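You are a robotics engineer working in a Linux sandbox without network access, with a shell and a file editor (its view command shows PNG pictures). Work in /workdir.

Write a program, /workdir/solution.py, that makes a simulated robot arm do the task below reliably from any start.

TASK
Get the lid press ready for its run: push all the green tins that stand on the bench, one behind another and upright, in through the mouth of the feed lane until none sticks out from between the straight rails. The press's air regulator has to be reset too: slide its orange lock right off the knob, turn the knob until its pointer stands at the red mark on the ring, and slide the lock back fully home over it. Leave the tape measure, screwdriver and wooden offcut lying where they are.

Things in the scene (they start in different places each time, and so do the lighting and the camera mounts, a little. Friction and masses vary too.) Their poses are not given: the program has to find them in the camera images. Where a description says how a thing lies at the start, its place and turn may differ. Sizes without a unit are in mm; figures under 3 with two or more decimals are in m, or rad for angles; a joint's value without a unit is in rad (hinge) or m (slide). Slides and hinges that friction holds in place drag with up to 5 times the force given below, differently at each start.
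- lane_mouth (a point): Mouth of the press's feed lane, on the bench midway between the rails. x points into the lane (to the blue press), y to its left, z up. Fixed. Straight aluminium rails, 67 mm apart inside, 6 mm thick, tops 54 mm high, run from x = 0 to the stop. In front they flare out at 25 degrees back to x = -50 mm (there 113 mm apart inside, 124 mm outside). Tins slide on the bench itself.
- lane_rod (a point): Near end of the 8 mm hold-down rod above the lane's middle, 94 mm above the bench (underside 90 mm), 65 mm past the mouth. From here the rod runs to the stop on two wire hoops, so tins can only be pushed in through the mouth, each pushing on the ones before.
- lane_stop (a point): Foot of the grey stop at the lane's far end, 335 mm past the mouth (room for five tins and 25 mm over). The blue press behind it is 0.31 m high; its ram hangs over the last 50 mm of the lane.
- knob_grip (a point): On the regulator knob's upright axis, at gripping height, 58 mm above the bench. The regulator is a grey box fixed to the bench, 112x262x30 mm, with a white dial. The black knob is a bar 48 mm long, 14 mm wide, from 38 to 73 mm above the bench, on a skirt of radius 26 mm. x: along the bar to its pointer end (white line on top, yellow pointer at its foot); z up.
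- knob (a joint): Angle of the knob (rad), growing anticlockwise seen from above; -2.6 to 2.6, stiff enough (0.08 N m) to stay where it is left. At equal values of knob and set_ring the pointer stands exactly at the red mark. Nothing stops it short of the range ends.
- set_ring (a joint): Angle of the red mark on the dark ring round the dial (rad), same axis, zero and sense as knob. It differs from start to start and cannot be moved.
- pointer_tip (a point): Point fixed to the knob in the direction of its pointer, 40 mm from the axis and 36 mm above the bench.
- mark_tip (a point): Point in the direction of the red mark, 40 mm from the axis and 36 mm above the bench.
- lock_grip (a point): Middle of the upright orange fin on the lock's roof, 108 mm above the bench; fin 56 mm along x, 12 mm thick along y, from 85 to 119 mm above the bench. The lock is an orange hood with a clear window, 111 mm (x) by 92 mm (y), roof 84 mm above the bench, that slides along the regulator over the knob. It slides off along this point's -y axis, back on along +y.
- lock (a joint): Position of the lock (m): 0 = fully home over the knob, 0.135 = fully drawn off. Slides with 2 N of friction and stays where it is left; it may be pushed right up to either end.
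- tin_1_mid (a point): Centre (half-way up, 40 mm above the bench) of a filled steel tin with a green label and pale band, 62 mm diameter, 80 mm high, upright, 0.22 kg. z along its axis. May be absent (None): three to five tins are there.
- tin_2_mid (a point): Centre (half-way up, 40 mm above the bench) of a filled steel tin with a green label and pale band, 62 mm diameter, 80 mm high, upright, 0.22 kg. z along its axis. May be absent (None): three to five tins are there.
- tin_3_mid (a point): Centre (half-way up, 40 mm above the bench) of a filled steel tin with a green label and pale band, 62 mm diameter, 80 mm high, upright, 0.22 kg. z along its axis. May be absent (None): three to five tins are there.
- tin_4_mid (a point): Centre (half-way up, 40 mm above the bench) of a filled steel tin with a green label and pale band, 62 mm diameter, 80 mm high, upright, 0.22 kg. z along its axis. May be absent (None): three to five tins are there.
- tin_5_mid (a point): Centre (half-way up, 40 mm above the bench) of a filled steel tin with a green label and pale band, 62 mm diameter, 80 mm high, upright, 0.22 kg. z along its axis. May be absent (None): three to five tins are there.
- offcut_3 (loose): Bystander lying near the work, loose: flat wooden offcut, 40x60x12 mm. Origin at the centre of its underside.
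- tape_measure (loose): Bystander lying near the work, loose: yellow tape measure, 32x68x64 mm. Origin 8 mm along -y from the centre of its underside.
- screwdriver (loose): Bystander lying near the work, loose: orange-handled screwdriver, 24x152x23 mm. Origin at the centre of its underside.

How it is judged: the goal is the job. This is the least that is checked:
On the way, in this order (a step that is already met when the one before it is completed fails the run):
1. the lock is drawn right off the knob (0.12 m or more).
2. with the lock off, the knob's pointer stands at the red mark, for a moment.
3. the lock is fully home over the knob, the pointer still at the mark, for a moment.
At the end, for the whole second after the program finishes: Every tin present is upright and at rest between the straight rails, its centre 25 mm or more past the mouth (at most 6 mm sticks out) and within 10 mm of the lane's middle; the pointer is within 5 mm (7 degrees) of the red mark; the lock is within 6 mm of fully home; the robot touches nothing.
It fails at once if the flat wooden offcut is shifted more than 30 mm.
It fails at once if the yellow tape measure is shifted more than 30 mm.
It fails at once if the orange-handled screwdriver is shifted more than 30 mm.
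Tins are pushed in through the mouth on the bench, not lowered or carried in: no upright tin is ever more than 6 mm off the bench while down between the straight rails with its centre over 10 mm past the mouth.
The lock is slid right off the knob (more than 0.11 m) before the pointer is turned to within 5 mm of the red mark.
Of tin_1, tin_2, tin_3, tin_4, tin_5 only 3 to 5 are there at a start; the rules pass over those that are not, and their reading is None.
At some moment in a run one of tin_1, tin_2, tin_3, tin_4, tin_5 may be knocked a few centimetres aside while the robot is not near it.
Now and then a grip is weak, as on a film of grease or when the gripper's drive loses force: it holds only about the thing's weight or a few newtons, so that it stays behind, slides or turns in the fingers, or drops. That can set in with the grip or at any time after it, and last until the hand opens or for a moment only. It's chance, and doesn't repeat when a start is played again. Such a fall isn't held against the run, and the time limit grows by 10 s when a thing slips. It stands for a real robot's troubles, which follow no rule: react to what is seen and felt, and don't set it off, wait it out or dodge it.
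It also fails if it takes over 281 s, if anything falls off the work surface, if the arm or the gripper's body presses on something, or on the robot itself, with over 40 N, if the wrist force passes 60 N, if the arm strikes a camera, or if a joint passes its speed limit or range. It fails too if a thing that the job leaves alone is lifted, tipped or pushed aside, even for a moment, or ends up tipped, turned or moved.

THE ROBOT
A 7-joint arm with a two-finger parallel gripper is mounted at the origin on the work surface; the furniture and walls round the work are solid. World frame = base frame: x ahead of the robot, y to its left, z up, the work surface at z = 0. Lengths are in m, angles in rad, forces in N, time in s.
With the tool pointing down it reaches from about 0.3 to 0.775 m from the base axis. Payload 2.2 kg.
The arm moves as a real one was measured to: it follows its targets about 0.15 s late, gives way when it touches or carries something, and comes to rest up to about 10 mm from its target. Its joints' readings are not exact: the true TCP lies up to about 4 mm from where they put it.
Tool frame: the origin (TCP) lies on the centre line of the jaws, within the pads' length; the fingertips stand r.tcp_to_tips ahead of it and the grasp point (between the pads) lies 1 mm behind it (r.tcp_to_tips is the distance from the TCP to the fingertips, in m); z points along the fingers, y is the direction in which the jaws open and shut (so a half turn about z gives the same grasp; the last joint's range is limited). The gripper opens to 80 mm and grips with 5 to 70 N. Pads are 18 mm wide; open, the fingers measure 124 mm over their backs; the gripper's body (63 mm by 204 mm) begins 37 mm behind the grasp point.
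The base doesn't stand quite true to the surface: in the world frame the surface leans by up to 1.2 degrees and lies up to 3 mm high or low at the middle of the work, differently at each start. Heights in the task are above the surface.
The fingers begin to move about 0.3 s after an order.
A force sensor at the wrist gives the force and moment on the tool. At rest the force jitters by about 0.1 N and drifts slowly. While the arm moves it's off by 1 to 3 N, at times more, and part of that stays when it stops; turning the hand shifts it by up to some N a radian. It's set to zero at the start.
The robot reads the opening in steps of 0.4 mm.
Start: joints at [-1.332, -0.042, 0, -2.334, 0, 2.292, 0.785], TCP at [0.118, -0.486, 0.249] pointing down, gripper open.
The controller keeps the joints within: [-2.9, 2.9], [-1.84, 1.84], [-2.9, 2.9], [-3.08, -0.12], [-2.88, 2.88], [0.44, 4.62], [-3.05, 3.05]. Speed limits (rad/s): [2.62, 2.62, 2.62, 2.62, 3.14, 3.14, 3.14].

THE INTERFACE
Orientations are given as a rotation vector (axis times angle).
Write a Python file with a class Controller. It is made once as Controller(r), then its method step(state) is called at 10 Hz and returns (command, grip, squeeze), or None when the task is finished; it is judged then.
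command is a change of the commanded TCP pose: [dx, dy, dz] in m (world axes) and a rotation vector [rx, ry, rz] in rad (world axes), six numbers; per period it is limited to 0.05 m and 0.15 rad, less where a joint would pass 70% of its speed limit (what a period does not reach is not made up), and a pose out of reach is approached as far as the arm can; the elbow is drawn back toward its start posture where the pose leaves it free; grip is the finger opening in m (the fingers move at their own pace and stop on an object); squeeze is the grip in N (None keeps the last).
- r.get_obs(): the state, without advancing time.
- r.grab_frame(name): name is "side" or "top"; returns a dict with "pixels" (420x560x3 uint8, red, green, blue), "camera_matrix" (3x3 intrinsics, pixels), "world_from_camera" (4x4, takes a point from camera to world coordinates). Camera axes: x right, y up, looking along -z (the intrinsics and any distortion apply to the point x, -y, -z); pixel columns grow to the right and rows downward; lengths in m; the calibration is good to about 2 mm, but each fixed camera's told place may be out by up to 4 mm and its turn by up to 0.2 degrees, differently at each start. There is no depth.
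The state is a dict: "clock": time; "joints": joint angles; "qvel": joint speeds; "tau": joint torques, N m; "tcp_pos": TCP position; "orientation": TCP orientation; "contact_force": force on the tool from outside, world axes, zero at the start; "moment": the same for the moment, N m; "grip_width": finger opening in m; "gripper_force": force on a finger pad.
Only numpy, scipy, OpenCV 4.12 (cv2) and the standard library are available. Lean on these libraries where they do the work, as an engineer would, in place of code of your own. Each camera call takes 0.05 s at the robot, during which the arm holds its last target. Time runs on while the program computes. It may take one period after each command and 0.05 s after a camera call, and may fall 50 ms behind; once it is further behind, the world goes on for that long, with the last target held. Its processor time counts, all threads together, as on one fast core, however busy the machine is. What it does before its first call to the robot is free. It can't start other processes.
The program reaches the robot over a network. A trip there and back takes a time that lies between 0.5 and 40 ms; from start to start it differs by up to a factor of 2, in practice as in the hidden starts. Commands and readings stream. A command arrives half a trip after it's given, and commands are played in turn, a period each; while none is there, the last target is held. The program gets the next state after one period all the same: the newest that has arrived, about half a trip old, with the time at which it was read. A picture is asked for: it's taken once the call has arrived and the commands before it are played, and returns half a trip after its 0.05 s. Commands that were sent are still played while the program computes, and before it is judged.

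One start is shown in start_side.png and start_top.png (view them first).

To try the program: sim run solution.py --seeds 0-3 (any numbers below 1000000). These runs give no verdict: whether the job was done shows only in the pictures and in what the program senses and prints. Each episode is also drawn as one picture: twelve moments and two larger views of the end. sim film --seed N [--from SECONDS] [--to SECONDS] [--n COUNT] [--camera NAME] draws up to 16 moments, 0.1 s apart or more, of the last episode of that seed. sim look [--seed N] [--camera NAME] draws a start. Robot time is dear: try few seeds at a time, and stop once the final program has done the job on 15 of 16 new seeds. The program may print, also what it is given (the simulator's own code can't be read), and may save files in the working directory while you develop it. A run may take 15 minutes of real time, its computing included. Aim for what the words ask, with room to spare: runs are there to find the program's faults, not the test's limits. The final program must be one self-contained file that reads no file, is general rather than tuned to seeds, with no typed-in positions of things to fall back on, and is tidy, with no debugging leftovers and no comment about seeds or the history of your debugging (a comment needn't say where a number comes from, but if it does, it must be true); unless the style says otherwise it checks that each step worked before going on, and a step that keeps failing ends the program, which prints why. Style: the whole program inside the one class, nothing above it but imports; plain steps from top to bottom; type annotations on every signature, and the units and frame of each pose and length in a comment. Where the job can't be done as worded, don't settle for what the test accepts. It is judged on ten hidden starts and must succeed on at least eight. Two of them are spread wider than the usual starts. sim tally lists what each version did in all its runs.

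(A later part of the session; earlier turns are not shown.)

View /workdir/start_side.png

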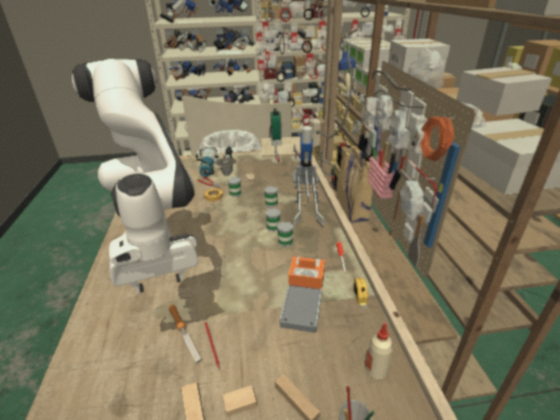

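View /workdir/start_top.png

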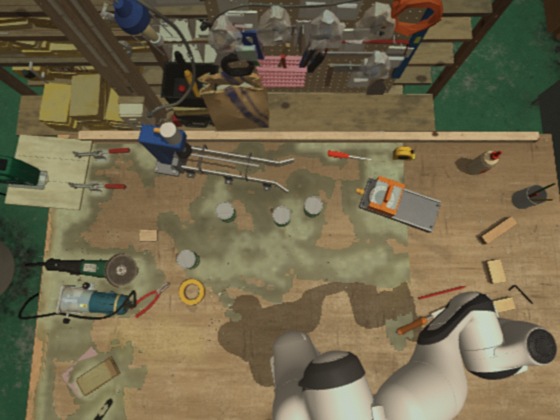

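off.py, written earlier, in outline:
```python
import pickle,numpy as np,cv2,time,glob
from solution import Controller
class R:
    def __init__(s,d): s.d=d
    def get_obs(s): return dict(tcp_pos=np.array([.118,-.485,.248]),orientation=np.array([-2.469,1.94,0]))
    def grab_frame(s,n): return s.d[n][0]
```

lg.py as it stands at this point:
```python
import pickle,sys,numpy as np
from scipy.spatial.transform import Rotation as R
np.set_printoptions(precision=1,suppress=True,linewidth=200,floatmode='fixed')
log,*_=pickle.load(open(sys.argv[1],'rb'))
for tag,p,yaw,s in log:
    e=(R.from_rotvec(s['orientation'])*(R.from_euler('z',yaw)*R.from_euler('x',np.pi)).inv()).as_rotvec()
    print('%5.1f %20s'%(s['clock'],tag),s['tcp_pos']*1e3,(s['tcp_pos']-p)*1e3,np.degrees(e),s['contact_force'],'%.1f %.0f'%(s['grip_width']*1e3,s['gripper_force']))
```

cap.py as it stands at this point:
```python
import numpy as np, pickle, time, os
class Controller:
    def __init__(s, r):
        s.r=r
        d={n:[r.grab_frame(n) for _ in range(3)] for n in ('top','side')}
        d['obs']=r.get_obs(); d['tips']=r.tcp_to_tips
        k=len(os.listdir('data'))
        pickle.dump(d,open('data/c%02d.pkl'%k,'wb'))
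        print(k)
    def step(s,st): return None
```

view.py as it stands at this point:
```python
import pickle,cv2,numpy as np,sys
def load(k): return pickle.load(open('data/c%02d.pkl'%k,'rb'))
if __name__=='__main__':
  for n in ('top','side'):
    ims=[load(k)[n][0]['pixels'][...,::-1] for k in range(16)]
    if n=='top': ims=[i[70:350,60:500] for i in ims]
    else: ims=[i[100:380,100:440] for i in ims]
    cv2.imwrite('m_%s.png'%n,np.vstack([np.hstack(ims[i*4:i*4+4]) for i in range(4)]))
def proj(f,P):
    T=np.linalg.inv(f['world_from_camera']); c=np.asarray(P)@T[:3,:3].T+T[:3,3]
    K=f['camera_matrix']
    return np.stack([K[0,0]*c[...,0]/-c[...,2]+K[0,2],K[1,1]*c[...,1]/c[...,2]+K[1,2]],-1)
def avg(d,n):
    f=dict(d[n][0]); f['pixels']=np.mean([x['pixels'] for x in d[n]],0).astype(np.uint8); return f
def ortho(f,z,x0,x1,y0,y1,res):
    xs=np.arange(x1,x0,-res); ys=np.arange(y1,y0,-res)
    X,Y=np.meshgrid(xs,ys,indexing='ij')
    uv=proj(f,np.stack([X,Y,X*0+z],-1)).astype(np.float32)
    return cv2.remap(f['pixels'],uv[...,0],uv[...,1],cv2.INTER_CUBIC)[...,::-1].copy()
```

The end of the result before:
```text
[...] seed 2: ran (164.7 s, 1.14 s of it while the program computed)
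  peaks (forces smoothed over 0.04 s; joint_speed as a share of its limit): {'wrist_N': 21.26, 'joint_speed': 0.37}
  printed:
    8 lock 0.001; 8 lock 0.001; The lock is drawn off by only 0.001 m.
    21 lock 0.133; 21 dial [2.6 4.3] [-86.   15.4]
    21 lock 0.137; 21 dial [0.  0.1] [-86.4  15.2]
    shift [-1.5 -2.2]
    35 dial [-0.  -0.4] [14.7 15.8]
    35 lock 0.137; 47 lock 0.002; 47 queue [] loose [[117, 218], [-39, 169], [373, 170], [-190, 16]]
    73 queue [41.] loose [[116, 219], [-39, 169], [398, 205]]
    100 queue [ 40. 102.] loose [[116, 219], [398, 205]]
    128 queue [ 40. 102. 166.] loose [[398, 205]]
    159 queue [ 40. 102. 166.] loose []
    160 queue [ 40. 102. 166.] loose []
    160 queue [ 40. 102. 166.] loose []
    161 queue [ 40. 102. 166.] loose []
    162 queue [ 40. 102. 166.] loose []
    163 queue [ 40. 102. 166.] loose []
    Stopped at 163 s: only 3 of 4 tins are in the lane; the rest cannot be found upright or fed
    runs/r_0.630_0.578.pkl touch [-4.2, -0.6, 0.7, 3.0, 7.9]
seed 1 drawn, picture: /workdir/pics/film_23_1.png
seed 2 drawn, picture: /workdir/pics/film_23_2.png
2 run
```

```bash
cd /workdir; cat > qv.py <<'E'
from off import *
import sys
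c=Controller(R(None))
def loc(f,pose,z,x0,x1,y0,y1,res):
    X,Y=np.meshgrid(np.arange(x1,x0,-res),np.arange(y1,y0,-res),indexing='ij')
    uv=c.project(f,c.place(pose,np.stack([X,Y,X*0+z],-1))).astype(np.float32)
    return cv2.remap(f['rgb'],uv[...,0],uv[...,1],cv2.INTER_CUBIC)[...,::-1].copy()
if __name__=='__main__':
  o=[]
  for fn in sys.argv[1:]:
    log,pics,lane,reg=pickle.load(open(fn,'rb'))
    T=[pics[i-1][2] for i,p in enumerate(pics) if p[1]=='side']
    o+=[loc(t,lane,.08,-.06,.36,-.07,.07,.0007) for t in (T[0],T[2],T[3],T[-1])]
  cv2.imwrite('a.png',np.hstack(o))
E
python3 qv.py runs/r_0.629_0.495.pkl runs/r_0.630_0.578.pkl; python3 lg.py runs/r_0.630_0.578.pkl > l.txt; awk '$1>2.5 && $1<7' l.txt;  awk '$1>148 && $1<156' l.txt | awk 'NR%2'
```

View /workdir/a.png

View /workdir/pics/film_23_2.png

```text
  2.6      feel_height:440 [ 563.1 -352.3  192.8] [-12.2   4.2   6.1] [ 0.2 -1.8 -2.8] [0.8 1.0 0.2] 49.9 0
  2.7      feel_height:440 [ 570.1 -351.8  191.3] [-5.2  4.8 11.3] [ 0.2 -1.6 -1.8] [ 0.1  0.6 -0.3] 49.9 0
  2.8      feel_height:440 [ 573.0 -353.2  189.4] [-2.3  3.4 19.4] [ 0.2 -1.4 -1.3] [ 0.5  0.8 -0.9] 49.9 0
  2.9      feel_height:440 [ 572.5 -355.8  185.1] [-2.8  0.8 25.1] [ 0.1 -1.1 -1.1] [-0.9  0.9  0.0] 49.9 0
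  3.0      feel_height:440 [ 570.5 -357.4  177.6] [-4.8 -0.8 27.6] [ 0.2 -0.5 -1.0] [ 0.4 -0.4  0.7] 49.9 0
  3.1      feel_height:440 [ 568.9 -357.2  167.7] [-6.4 -0.6 24.3] [ 0.5  0.2 -1.0] [0.1 1.0 0.0] 49.9 0
  3.2      feel_height:440 [ 569.2 -356.5  157.3] [-6.1  0.1 17.3] [ 0.7  0.7 -0.9] [-0.4  0.2  0.1] 49.9 0
  3.3      feel_height:441 [ 570.7 -356.1  148.0] [-4.6  0.5  9.5] [ 0.6  0.8 -0.8] [ 0.3 -0.1 -0.9] 49.9 0
  3.4      feel_height:441 [ 572.6 -356.3  141.9] [-2.7  0.3  6.2] [ 0.5  0.9 -0.7] [-0.0  0.3 -0.0] 49.9 0
  3.5      feel_height:441 [ 574.4 -357.1  139.4] [-0.9 -0.5  6.7] [ 0.3  0.9 -0.6] [-0.3  0.3 -0.3] 49.9 0
  3.6      feel_height:441 [ 575.5 -357.8  138.8] [ 0.2 -1.2  9.0] [ 0.1  1.0 -0.6] [0.2 0.1 0.3] 49.9 0
  3.7      feel_height:441 [ 575.7 -358.0  137.1] [ 0.4 -1.4 10.3] [ 0.0  1.1 -0.6] [-0.1  0.2  0.6] 49.9 0
  3.8      feel_height:441 [ 575.8 -357.8  134.1] [ 0.5 -1.2 10.2] [-0.0  1.1 -0.5] [-0.3  0.6  0.2] 49.9 0
  3.9      feel_height:441 [ 575.8 -357.6  130.7] [ 0.5 -1.0  9.6] [ 0.0  1.2 -0.5] [0.0 0.8 0.3] 49.9 0
  4.0      feel_height:441 [ 576.0 -357.4  127.5] [ 0.7 -0.8  9.3] [ 0.0  1.2 -0.5] [ 0.4  0.8 -0.3] 49.9 0
  4.1      feel_height:441 [ 576.1 -357.2  124.6] [ 0.8 -0.7  9.4] [ 0.0  1.2 -0.5] [ 0.5  0.0 -0.1] 49.9 0
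  4.2      feel_height:441 [ 576.1 -357.1  121.9] [ 0.8 -0.5  9.6] [ 0.1  1.2 -0.5] [-0.2  0.7  0.4] 49.9 0
  4.3      feel_height:441 [ 576.2 -357.0  119.1] [ 0.9 -0.5  9.8] [ 0.1  1.2 -0.5] [ 0.4  0.8 -0.2] 49.9 0
  4.4      feel_height:441 [ 576.1 -357.0  116.2] [ 0.8 -0.4  9.8] [ 0.1  1.2 -0.5] [-0.6  0.1 -0.0] 49.9 0
  4.5      feel_height:441 [ 576.1 -356.9  113.3] [ 0.8 -0.4  9.8] [ 0.1  1.2 -0.5] [-0.5  1.1  0.6] 49.9 0
  4.6      feel_height:441 [ 576.0 -356.9  110.4] [ 0.7 -0.3  9.8] [ 0.1  1.2 -0.5] [-0.0  0.5  0.1] 49.9 0
  4.7      feel_height:441 [ 576.0 -356.9  107.5] [ 0.7 -0.3  9.8] [ 0.1  1.2 -0.5] [0.1 0.2 0.7] 49.9 0
  4.8      feel_height:441 [ 575.9 -356.8  104.6] [ 0.6 -0.3  9.8] [ 0.1  1.2 -0.5] [ 0.4  0.9 -0.1] 49.9 0
  4.9      feel_height:441 [ 575.8 -356.8  101.7] [ 0.5 -0.2  9.9] [ 0.2  1.2 -0.5] [ 0.1 -0.2  0.1] 49.9 0
  5.0      feel_height:441 [ 575.7 -356.7   98.8] [ 0.4 -0.1  9.9] [ 0.2  1.2 -0.5] [-0.4  0.2 -0.8] 49.9 0
  5.1      feel_height:441 [ 575.6 -356.7   95.9] [ 0.3 -0.1  9.9] [ 0.2  1.2 -0.5] [ 0.2  0.2 -0.6] 49.9 0
  5.2      feel_height:441 [ 575.5 -356.6   93.0] [ 0.2 -0.0  9.9] [ 0.2  1.2 -0.5] [ 0.4  0.3 -0.6] 49.9 0
  5.3      feel_height:441 [ 575.4 -356.5   90.1] [0.1 0.0 9.9] [ 0.2  1.2 -0.5] [-0.2  0.7 -0.3] 49.9 0
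  5.4        drag_lock:117 [ 575.4 -356.5   87.8] [ 0.1  0.1 -1.9] [ 0.2  1.2 -0.5] [-5.8  2.6  8.7] 49.9 4
  5.5        drag_lock:117 [ 575.4 -356.5   87.8] [ 0.1  0.0 -5.6] [ 0.3  1.1 -0.4] [-1.5  1.2  5.5] 49.9 3
  5.6           travel:412 [ 575.7 -356.7   88.1] [ 0.0  0.0 -4.9] [ 0.3  1.1 -0.4] [-1.3  1.4  0.8] 49.9 0
  5.7           travel:412 [ 576.8 -357.4   89.3] [  1.1  -0.7 -13.4] [ 0.2  0.9 -0.4] [ 0.5  0.6 -0.2] 49.9 0
  5.8           travel:412 [ 577.2 -358.0   90.2] [  1.5  -1.3 -27.2] [ 0.1  0.9 -0.5] [ 0.0  0.7 -0.4] 49.9 0
  5.9           travel:412 [ 577.3 -359.2   92.3] [  1.7  -2.5 -44.6] [-0.0  0.7 -0.5] [ 0.2 -0.5 -0.8] 49.9 0
  6.0           travel:412 [ 579.7 -361.3  101.4] [  4.0  -4.6 -55.1] [-0.4  0.1 -0.5] [-0.1  0.6 -1.8] 49.9 0
  6.1           travel:412 [ 582.5 -363.1  118.2] [  6.8  -6.4 -52.9] [-0.8 -0.6 -0.5] [-1.4 -0.4 -0.6] 49.9 0
  6.2           travel:412 [ 583.2 -363.4  140.0] [  7.6  -6.7 -40.9] [-1.0 -0.8 -0.5] [-0.3  0.5 -0.0] 49.9 0
  6.3           travel:412 [ 582.6 -362.9  161.6] [  6.9  -6.2 -24.2] [-1.1 -0.8 -0.5] [0.3 0.3 0.7] 49.9 0
  6.4           travel:419 [ 581.2 -362.0  177.0] [ 9.8 -4.1 -9.3] [-1.0 -0.7 -0.1] [-0.4  0.7 -0.2] 49.9 0
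  6.5           travel:419 [ 580.0 -361.3  184.5] [17.1 -1.0 -2.9] [-1.0 -0.6  0.9] [0.2 0.6 1.4] 49.9 0
  6.6           travel:419 [ 578.2 -361.5  185.3] [27.9  2.3 -3.8] [-0.9 -0.4  2.3] [0.5 0.4 0.3] 49.9 0
  6.7           travel:419 [ 572.9 -363.4  182.8] [39.7  5.1 -8.4] [-0.8 -0.0  3.8] [ 0.7  0.9 -1.3] 49.9 0
  6.8           travel:419 [ 563.8 -367.4  181.6] [ 51.7   7.1 -12.3] [-0.6  0.5  5.5] [ 1.8  1.4 -0.6] 49.9 0
  6.9           travel:419 [ 550.4 -372.2  183.3] [ 63.7   9.4 -13.8] [-0.5  1.0  7.3] [1.4 0.3 1.3] 49.9 0
148.1          push_in:262 [616.1 -32.0 103.6] [ 5.7 18.7 -1.8] [ 0.3 -0.1 -1.3] [-0.8  0.4  1.0] 43.8 0
148.3          push_in:263 [610.5 -47.5 106.3] [0.7 6.2 0.9] [ 0.3 -0.0 -1.3] [ 0.2 -0.5 -0.2] 24.2 0
148.5          push_in:263 [607.7 -53.9 106.9] [-2.1 -0.3  1.4] [ 0.3  0.1 -1.2] [-0.8  0.7  0.2] 4.2 0
148.7          push_in:264 [607.6 -53.4 106.7] [-2.3  0.3 10.0] [ 0.3  0.1 -1.2] [-0.6  0.9  0.3] 0.4 0
148.9          push_in:264 [605.7 -53.0 105.1] [-4.2  0.6 19.9] [ 0.4  0.3 -1.2] [-1.4  1.1 -0.0] 0.4 0
149.1          push_in:264 [602.0 -52.6  97.3] [-7.8  1.1 23.6] [ 0.4  1.0 -1.2] [-0.3  1.3 -0.9] 0.4 0
149.3          push_in:264 [601.7 -52.7  84.6] [-8.1  1.0 22.5] [ 0.4  1.1 -1.2] [-1.2  0.9 -0.5] 0.4 0
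149.5          push_in:264 [605.4 -53.1  73.7] [-4.4  0.6 20.3] [ 0.3  1.0 -1.1] [-1.4  0.8  0.0] 0.4 0
149.7          push_in:264 [609.1 -53.5  62.9] [-0.8  0.1  9.5] [ 0.2  1.0 -1.1] [ 0.1  0.7 -0.2] 0.4 0
149.9          push_in:267 [612.2 -53.8  59.8] [ 1.9 -2.3  6.3] [ 0.2  0.9 -1.1] [-0.9  1.1 -0.3] 0.4 0
150.1          push_in:267 [613.1 -53.4  60.4] [  1.2 -10.6   6.8] [ 0.2  0.8 -1.1] [-0.7  0.8  0.0] 0.4 0
150.3          push_in:267 [612.9 -46.8  58.7] [ -0.8 -12.6   5.0] [ 0.6  0.9 -0.6] [ 0.0  1.2 -0.7] 0.4 0
150.5          push_in:267 [612.7 -38.1  55.2] [ -2.7 -12.6   1.3] [0.9 1.0 0.0] [-1.1  0.8  0.6] 0.4 0
150.7          push_in:267 [613.3 -29.5  53.5] [ -3.8 -12.7  -0.5] [1.0 1.0 0.3] [-0.3 -0.2 -0.2] 0.4 0
150.9          push_in:267 [615.2 -21.5  53.7] [ -3.6 -13.4  -0.5] [1.0 0.9 0.3] [-0.6 -0.5 -1.2] 0.4 0
151.1          push_in:267 [617.8 -13.1  53.8] [ -2.7 -13.7  -0.5] [0.9 0.7 0.3] [-0.5 -0.1 -0.8] 0.4 0
151.3          push_in:267 [619.9  -6.6  53.9] [ -2.3 -15.8  -0.5] [0.8 0.6 0.3] [-1.5 -1.5 -0.6] 0.4 1
151.5          push_in:267 [621.7   1.5  54.0] [ -2.2 -16.4  -0.5] [0.8 0.4 0.3] [-2.1 -2.9  0.2] 0.4 1
151.7          push_in:267 [623.2  10.7  54.2] [ -2.4 -15.8  -0.5] [0.8 0.3 0.3] [-1.2 -1.7  0.1] 0.4 1
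151.9          push_in:267 [624.7  19.2  54.3] [ -2.6 -16.0  -0.5] [0.8 0.2 0.3] [-1.9 -1.0  0.7] 0.4 1
152.1          push_in:267 [626.4  27.8  54.5] [ -2.7 -16.1  -0.5] [0.8 0.1 0.3] [-1.4 -1.6 -0.1] 0.4 1
152.3          push_in:267 [628.1  36.5  54.6] [ -2.2 -13.8  -0.4] [ 0.8 -0.1  0.3] [-1.2 -1.8 -0.7] 0.4 1
152.5          push_in:267 [629.8  44.6  54.7] [-0.5 -5.8 -0.3] [ 0.8 -0.2  0.3] [-1.0 -0.7 -0.3] 0.4 1
152.7          push_in:270 [630.3  46.5  54.7] [-0.0 -3.8 -0.3] [ 0.8 -0.3  0.3] [-1.4 -0.2  0.0] 0.4 1
152.9          push_in:270 [630.3  46.5  54.7] [-0.0 -3.8 -0.3] [ 0.8 -0.3  0.3] [-1.3 -0.7 -0.1] 0.4 1
153.1          push_in:274 [630.3  46.5  54.7] [-0.4 -5.7 -0.3] [ 0.8 -0.3  0.3] [-1.3 -0.7 -0.3] 0.4 1
153.3          push_in:274 [630.3  46.6  54.7] [-0.7 -7.4 -0.3] [ 0.8 -0.3  0.3] [-0.9 -1.5 -0.3] 0.4 1
153.5          push_in:274 [630.6  48.5  54.8] [-0.4 -5.5 -0.2] [ 0.8 -0.3  0.3] [-0.9 -1.5 -0.2] 0.4 1
153.7          push_in:270 [630.8  49.3  54.8] [-0.3 -4.8 -0.2] [ 0.8 -0.3  0.3] [-1.3 -1.3  0.1] 0.4 1
153.9          push_in:270 [630.8  49.3  54.8] [-0.3 -4.7 -0.2] [ 0.8 -0.3  0.3] [-1.4 -1.3  0.1] 0.4 1
154.1          push_in:276 [630.8  49.3  54.8] [ 1.9  9.8 -0.0] [ 0.8 -0.3  0.3] [-1.0 -1.4  0.3] 0.4 1
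154.3          push_in:276 [630.7  45.5  54.5] [ 3.8 15.8 -0.3] [ 0.7 -0.3 -0.0] [-0.2  1.1  0.6] 0.4 0
154.5           travel:412 [629.3  31.7  52.8] [ -0.7  -6.8 -15.7] [ 0.5 -0.1 -1.0] [-1.3  0.8  0.0] 0.4 0
154.7           travel:412 [631.5  35.5  56.8] [  1.5  -3.0 -46.2] [ 0.7 -0.5 -0.7] [-0.2  1.7 -1.4] 0.4 0
154.9           travel:412 [636.9  38.8  83.5] [  6.8   0.3 -59.0] [ 0.8 -1.3 -0.4] [-0.9 -1.3 -2.7] 0.4 0
155.1           travel:412 [638.7  39.2 128.5] [  8.6   0.7 -48.6] [ 0.9 -1.3 -0.4] [-0.7  1.6  1.2] 0.4 0
155.3           travel:412 [636.5  39.4 167.6] [  6.5   0.9 -24.2] [ 0.9 -1.2 -0.3] [-0.8  0.6 -0.2] 0.4 0
155.5           travel:419 [633.8  39.4 188.8] [ 8.9  7.7 -3.6] [ 0.9 -1.1  1.6] [-1.8  0.6  0.6] 0.4 0
155.7           travel:419 [631.9  36.3 189.8] [19.2 20.3 -3.9] [ 0.8 -0.8  5.5] [-0.7  1.1  0.7] 0.4 0
155.9           travel:419 [624.5  21.5 187.1] [31.3 30.0 -8.7] [ 0.4 -0.1  9.5] [-1.0  0.5 -1.0] 0.4 0
```

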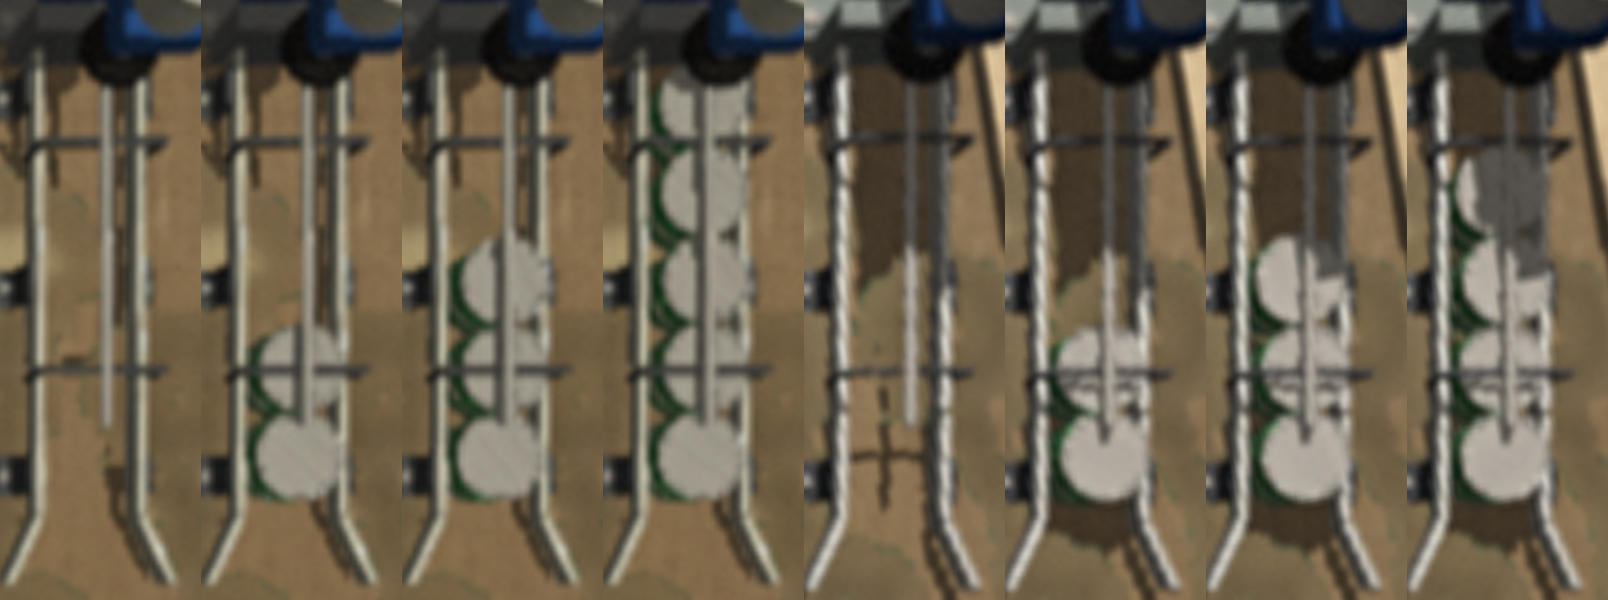

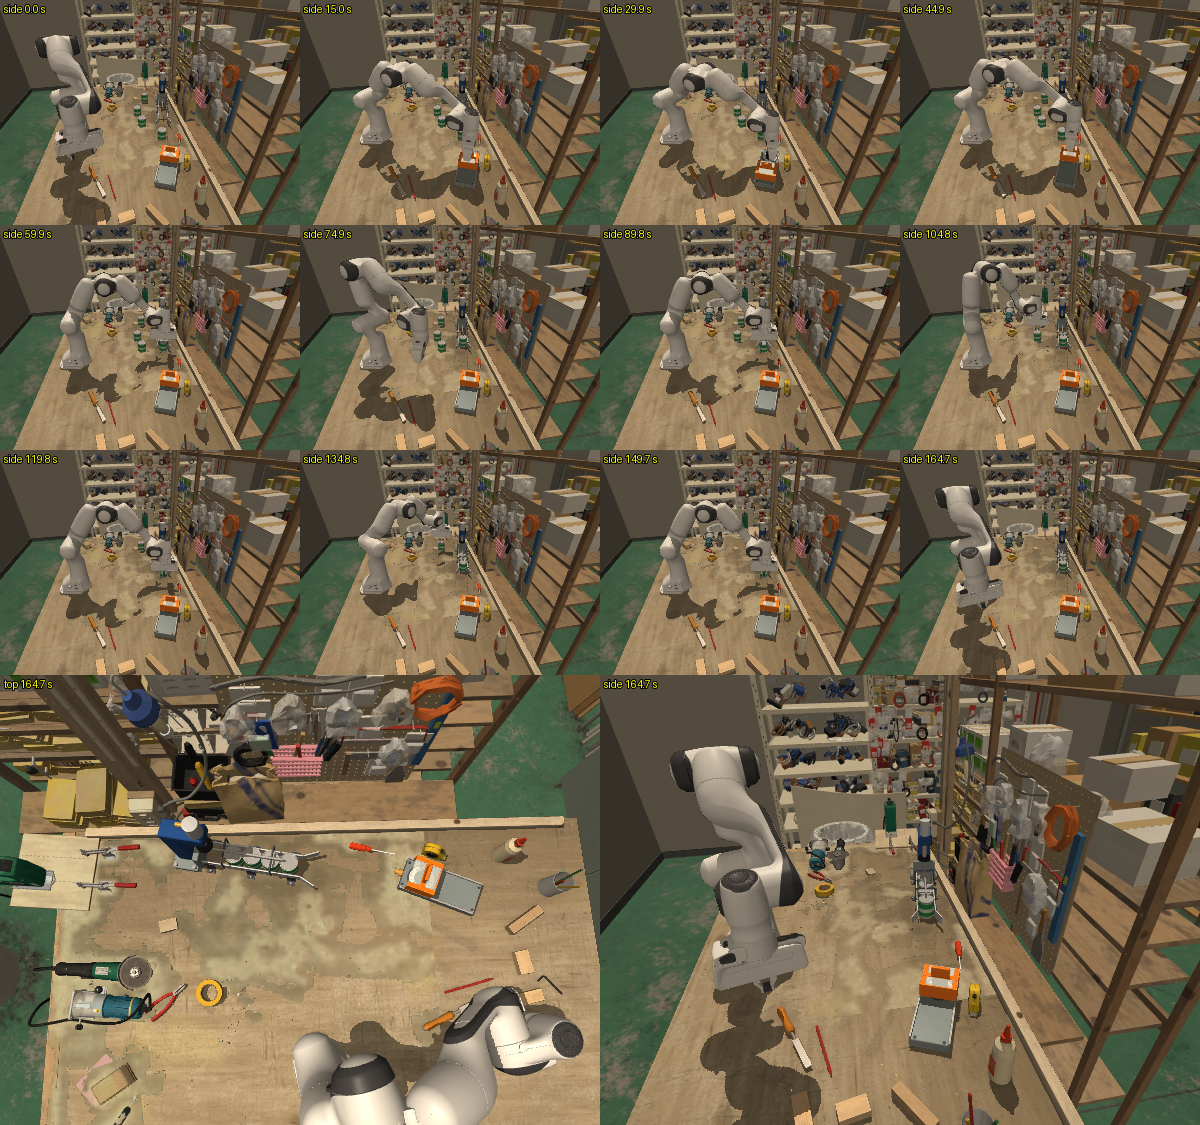

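```bash
cd /workdir; for s in $(seq 16 39); do sim run cap.py --seeds $s-$s >/dev/null; done; python3 - <<'E'
from view import *
ims=[load(k)['top'][0]['pixels'][90:320,90:490,::-1] for k in range(16,40)]
cv2.imwrite('b.png',np.vstack([np.hstack(ims[i*4:i*4+4]) for i in range(6)]))
E
python3 lg.py runs/r_0.629_0.495.pkl > l.txt; grep -E 'drag_lock|release' l.txt | awk '$1<13' | awk 'NR%4==0'; grep bring_to l.txt | awk '{print $(NF-1)}' | sort | uniq -c
python3 - <<'E'
from qv import *
for fn in ('runs/r_0.629_0.495.pkl','runs/r_0.630_0.578.pkl'):
    log,pics,lane,reg=pickle.load(open(fn,'rb'))
    T=[pics[i-1][2] for i,p in enumerate(pics) if p[1]=='side']
    for t in (T[0],T[2],T[-1]):
        t=dict(t); t['rgb']=t['rgb'].astype(np.float32); g=c.greenness(t)
        print(np.array([c.sample(t,g,c.place(lane,[(x+.031*np.cos(a),.031*np.sin(a),z) for a in np.radians(np.arange(80,141,10)) for z in (.06,.065,.07)])).mean() for x in np.arange(.01,.32,.0155)])*100)
E
```

View /workdir/b.png

```text
  5.5        drag_lock:117 [ 492.3 -367.9   94.6] [  1.0  -0.6 -12.5] [ 0.2  1.0 -0.6] [ 0.3  1.8 -0.2] 49.9 0
  5.9        drag_lock:117 [ 496.8 -371.1  104.9] [ 5.5 -3.8 -4.1] [-0.3  0.1 -0.5] [0.4 1.4 0.2] 49.9 0
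  7.2        drag_lock:125 [ 496.3 -372.0  104.9] [ 7.0  9.0 -4.1] [-0.3  0.1 -0.3] [ 6.2  2.0 -5.5] 11.7 50
  7.6        drag_lock:125 [ 495.8 -375.3  105.0] [ 8.8 21.5 -4.0] [-0.1 -0.2 -0.2] [ 6.3  9.0 -5.0] 11.7 50
  8.0        drag_lock:125 [ 493.6 -390.6  105.1] [ 8.8 21.9 -3.8] [-0.4 -0.2 -0.2] [ 6.1  9.3 -3.8] 11.7 50
  8.4        drag_lock:125 [ 491.2 -406.3  105.3] [ 8.7 21.9 -3.7] [-0.4 -0.2 -0.2] [ 5.5  9.0 -3.1] 11.7 50
  8.8        drag_lock:125 [ 488.9 -421.9  105.4] [ 8.6 22.0 -3.6] [-0.4 -0.2 -0.2] [ 5.6  9.0 -4.0] 11.7 50
  9.2        drag_lock:125 [ 486.6 -437.6  105.5] [ 8.5 22.1 -3.5] [-0.4 -0.2 -0.2] [ 5.6  9.3 -3.6] 11.7 50
  9.6        drag_lock:125 [ 484.2 -453.3  105.6] [ 8.4 22.2 -3.4] [-0.3 -0.1 -0.2] [ 5.2  9.9 -2.8] 11.7 50
 10.0        drag_lock:125 [ 481.9 -469.0  105.7] [ 8.3 22.3 -3.3] [-0.3 -0.1 -0.2] [ 4.8  9.4 -3.7] 11.7 50
 10.4        drag_lock:125 [ 479.5 -484.7  105.9] [ 8.2 22.3 -3.1] [-0.3 -0.1 -0.2] [ 5.1  9.2 -3.1] 11.7 50
 10.8          release:473 [ 477.2 -500.3  106.0] [0.0 0.0 0.0] [-0.3 -0.0 -0.0] [ 5.3 19.1  2.5] 11.7 50
    314 61.2
[-7.212 -7.021 -7.137 -6.581 -6.272 -6.561 -5.75  -4.997 -5.434 -6.049 -5.924 -5.444 -5.391 -5.935 -6.001 -6.267 -6.019 -5.962 -5.999 -7.101]
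[-5.778  1.654  9.259  3.69   0.487  4.411 10.153  2.107 -1.813 -5.131 -5.831 -5.429 -5.306 -5.863 -6.041 -6.341 -6.096 -5.986 -5.819 -6.865]
[-5.872  1.405  9.856  3.811  0.353  3.34   9.734  2.902  1.238  4.932 13.54   3.38   0.735  7.829 15.865  2.003  2.498  7.083 11.647  0.285]
[-6.563 -6.646 -6.664 -6.5   -6.356 -6.244 -5.604 -5.329 -4.317 -4.988 -4.962 -4.981 -5.69  -5.767 -5.955 -6.241 -6.025 -5.192 -4.391 -5.839]
[-4.214  2.913 10.704  5.573  3.636  8.624  6.002  1.493 -1.315 -3.675 -5.016 -4.988 -5.719 -6.    -6.324 -6.318 -5.754 -5.04  -4.95  -6.059]
[-4.16   4.046  8.111  3.38   3.019  9.348  6.451  2.621  2.74   7.782 12.68   2.1    4.123  8.754  1.867 -1.087 -3.155 -4.049 -5.074 -6.07 ]
```

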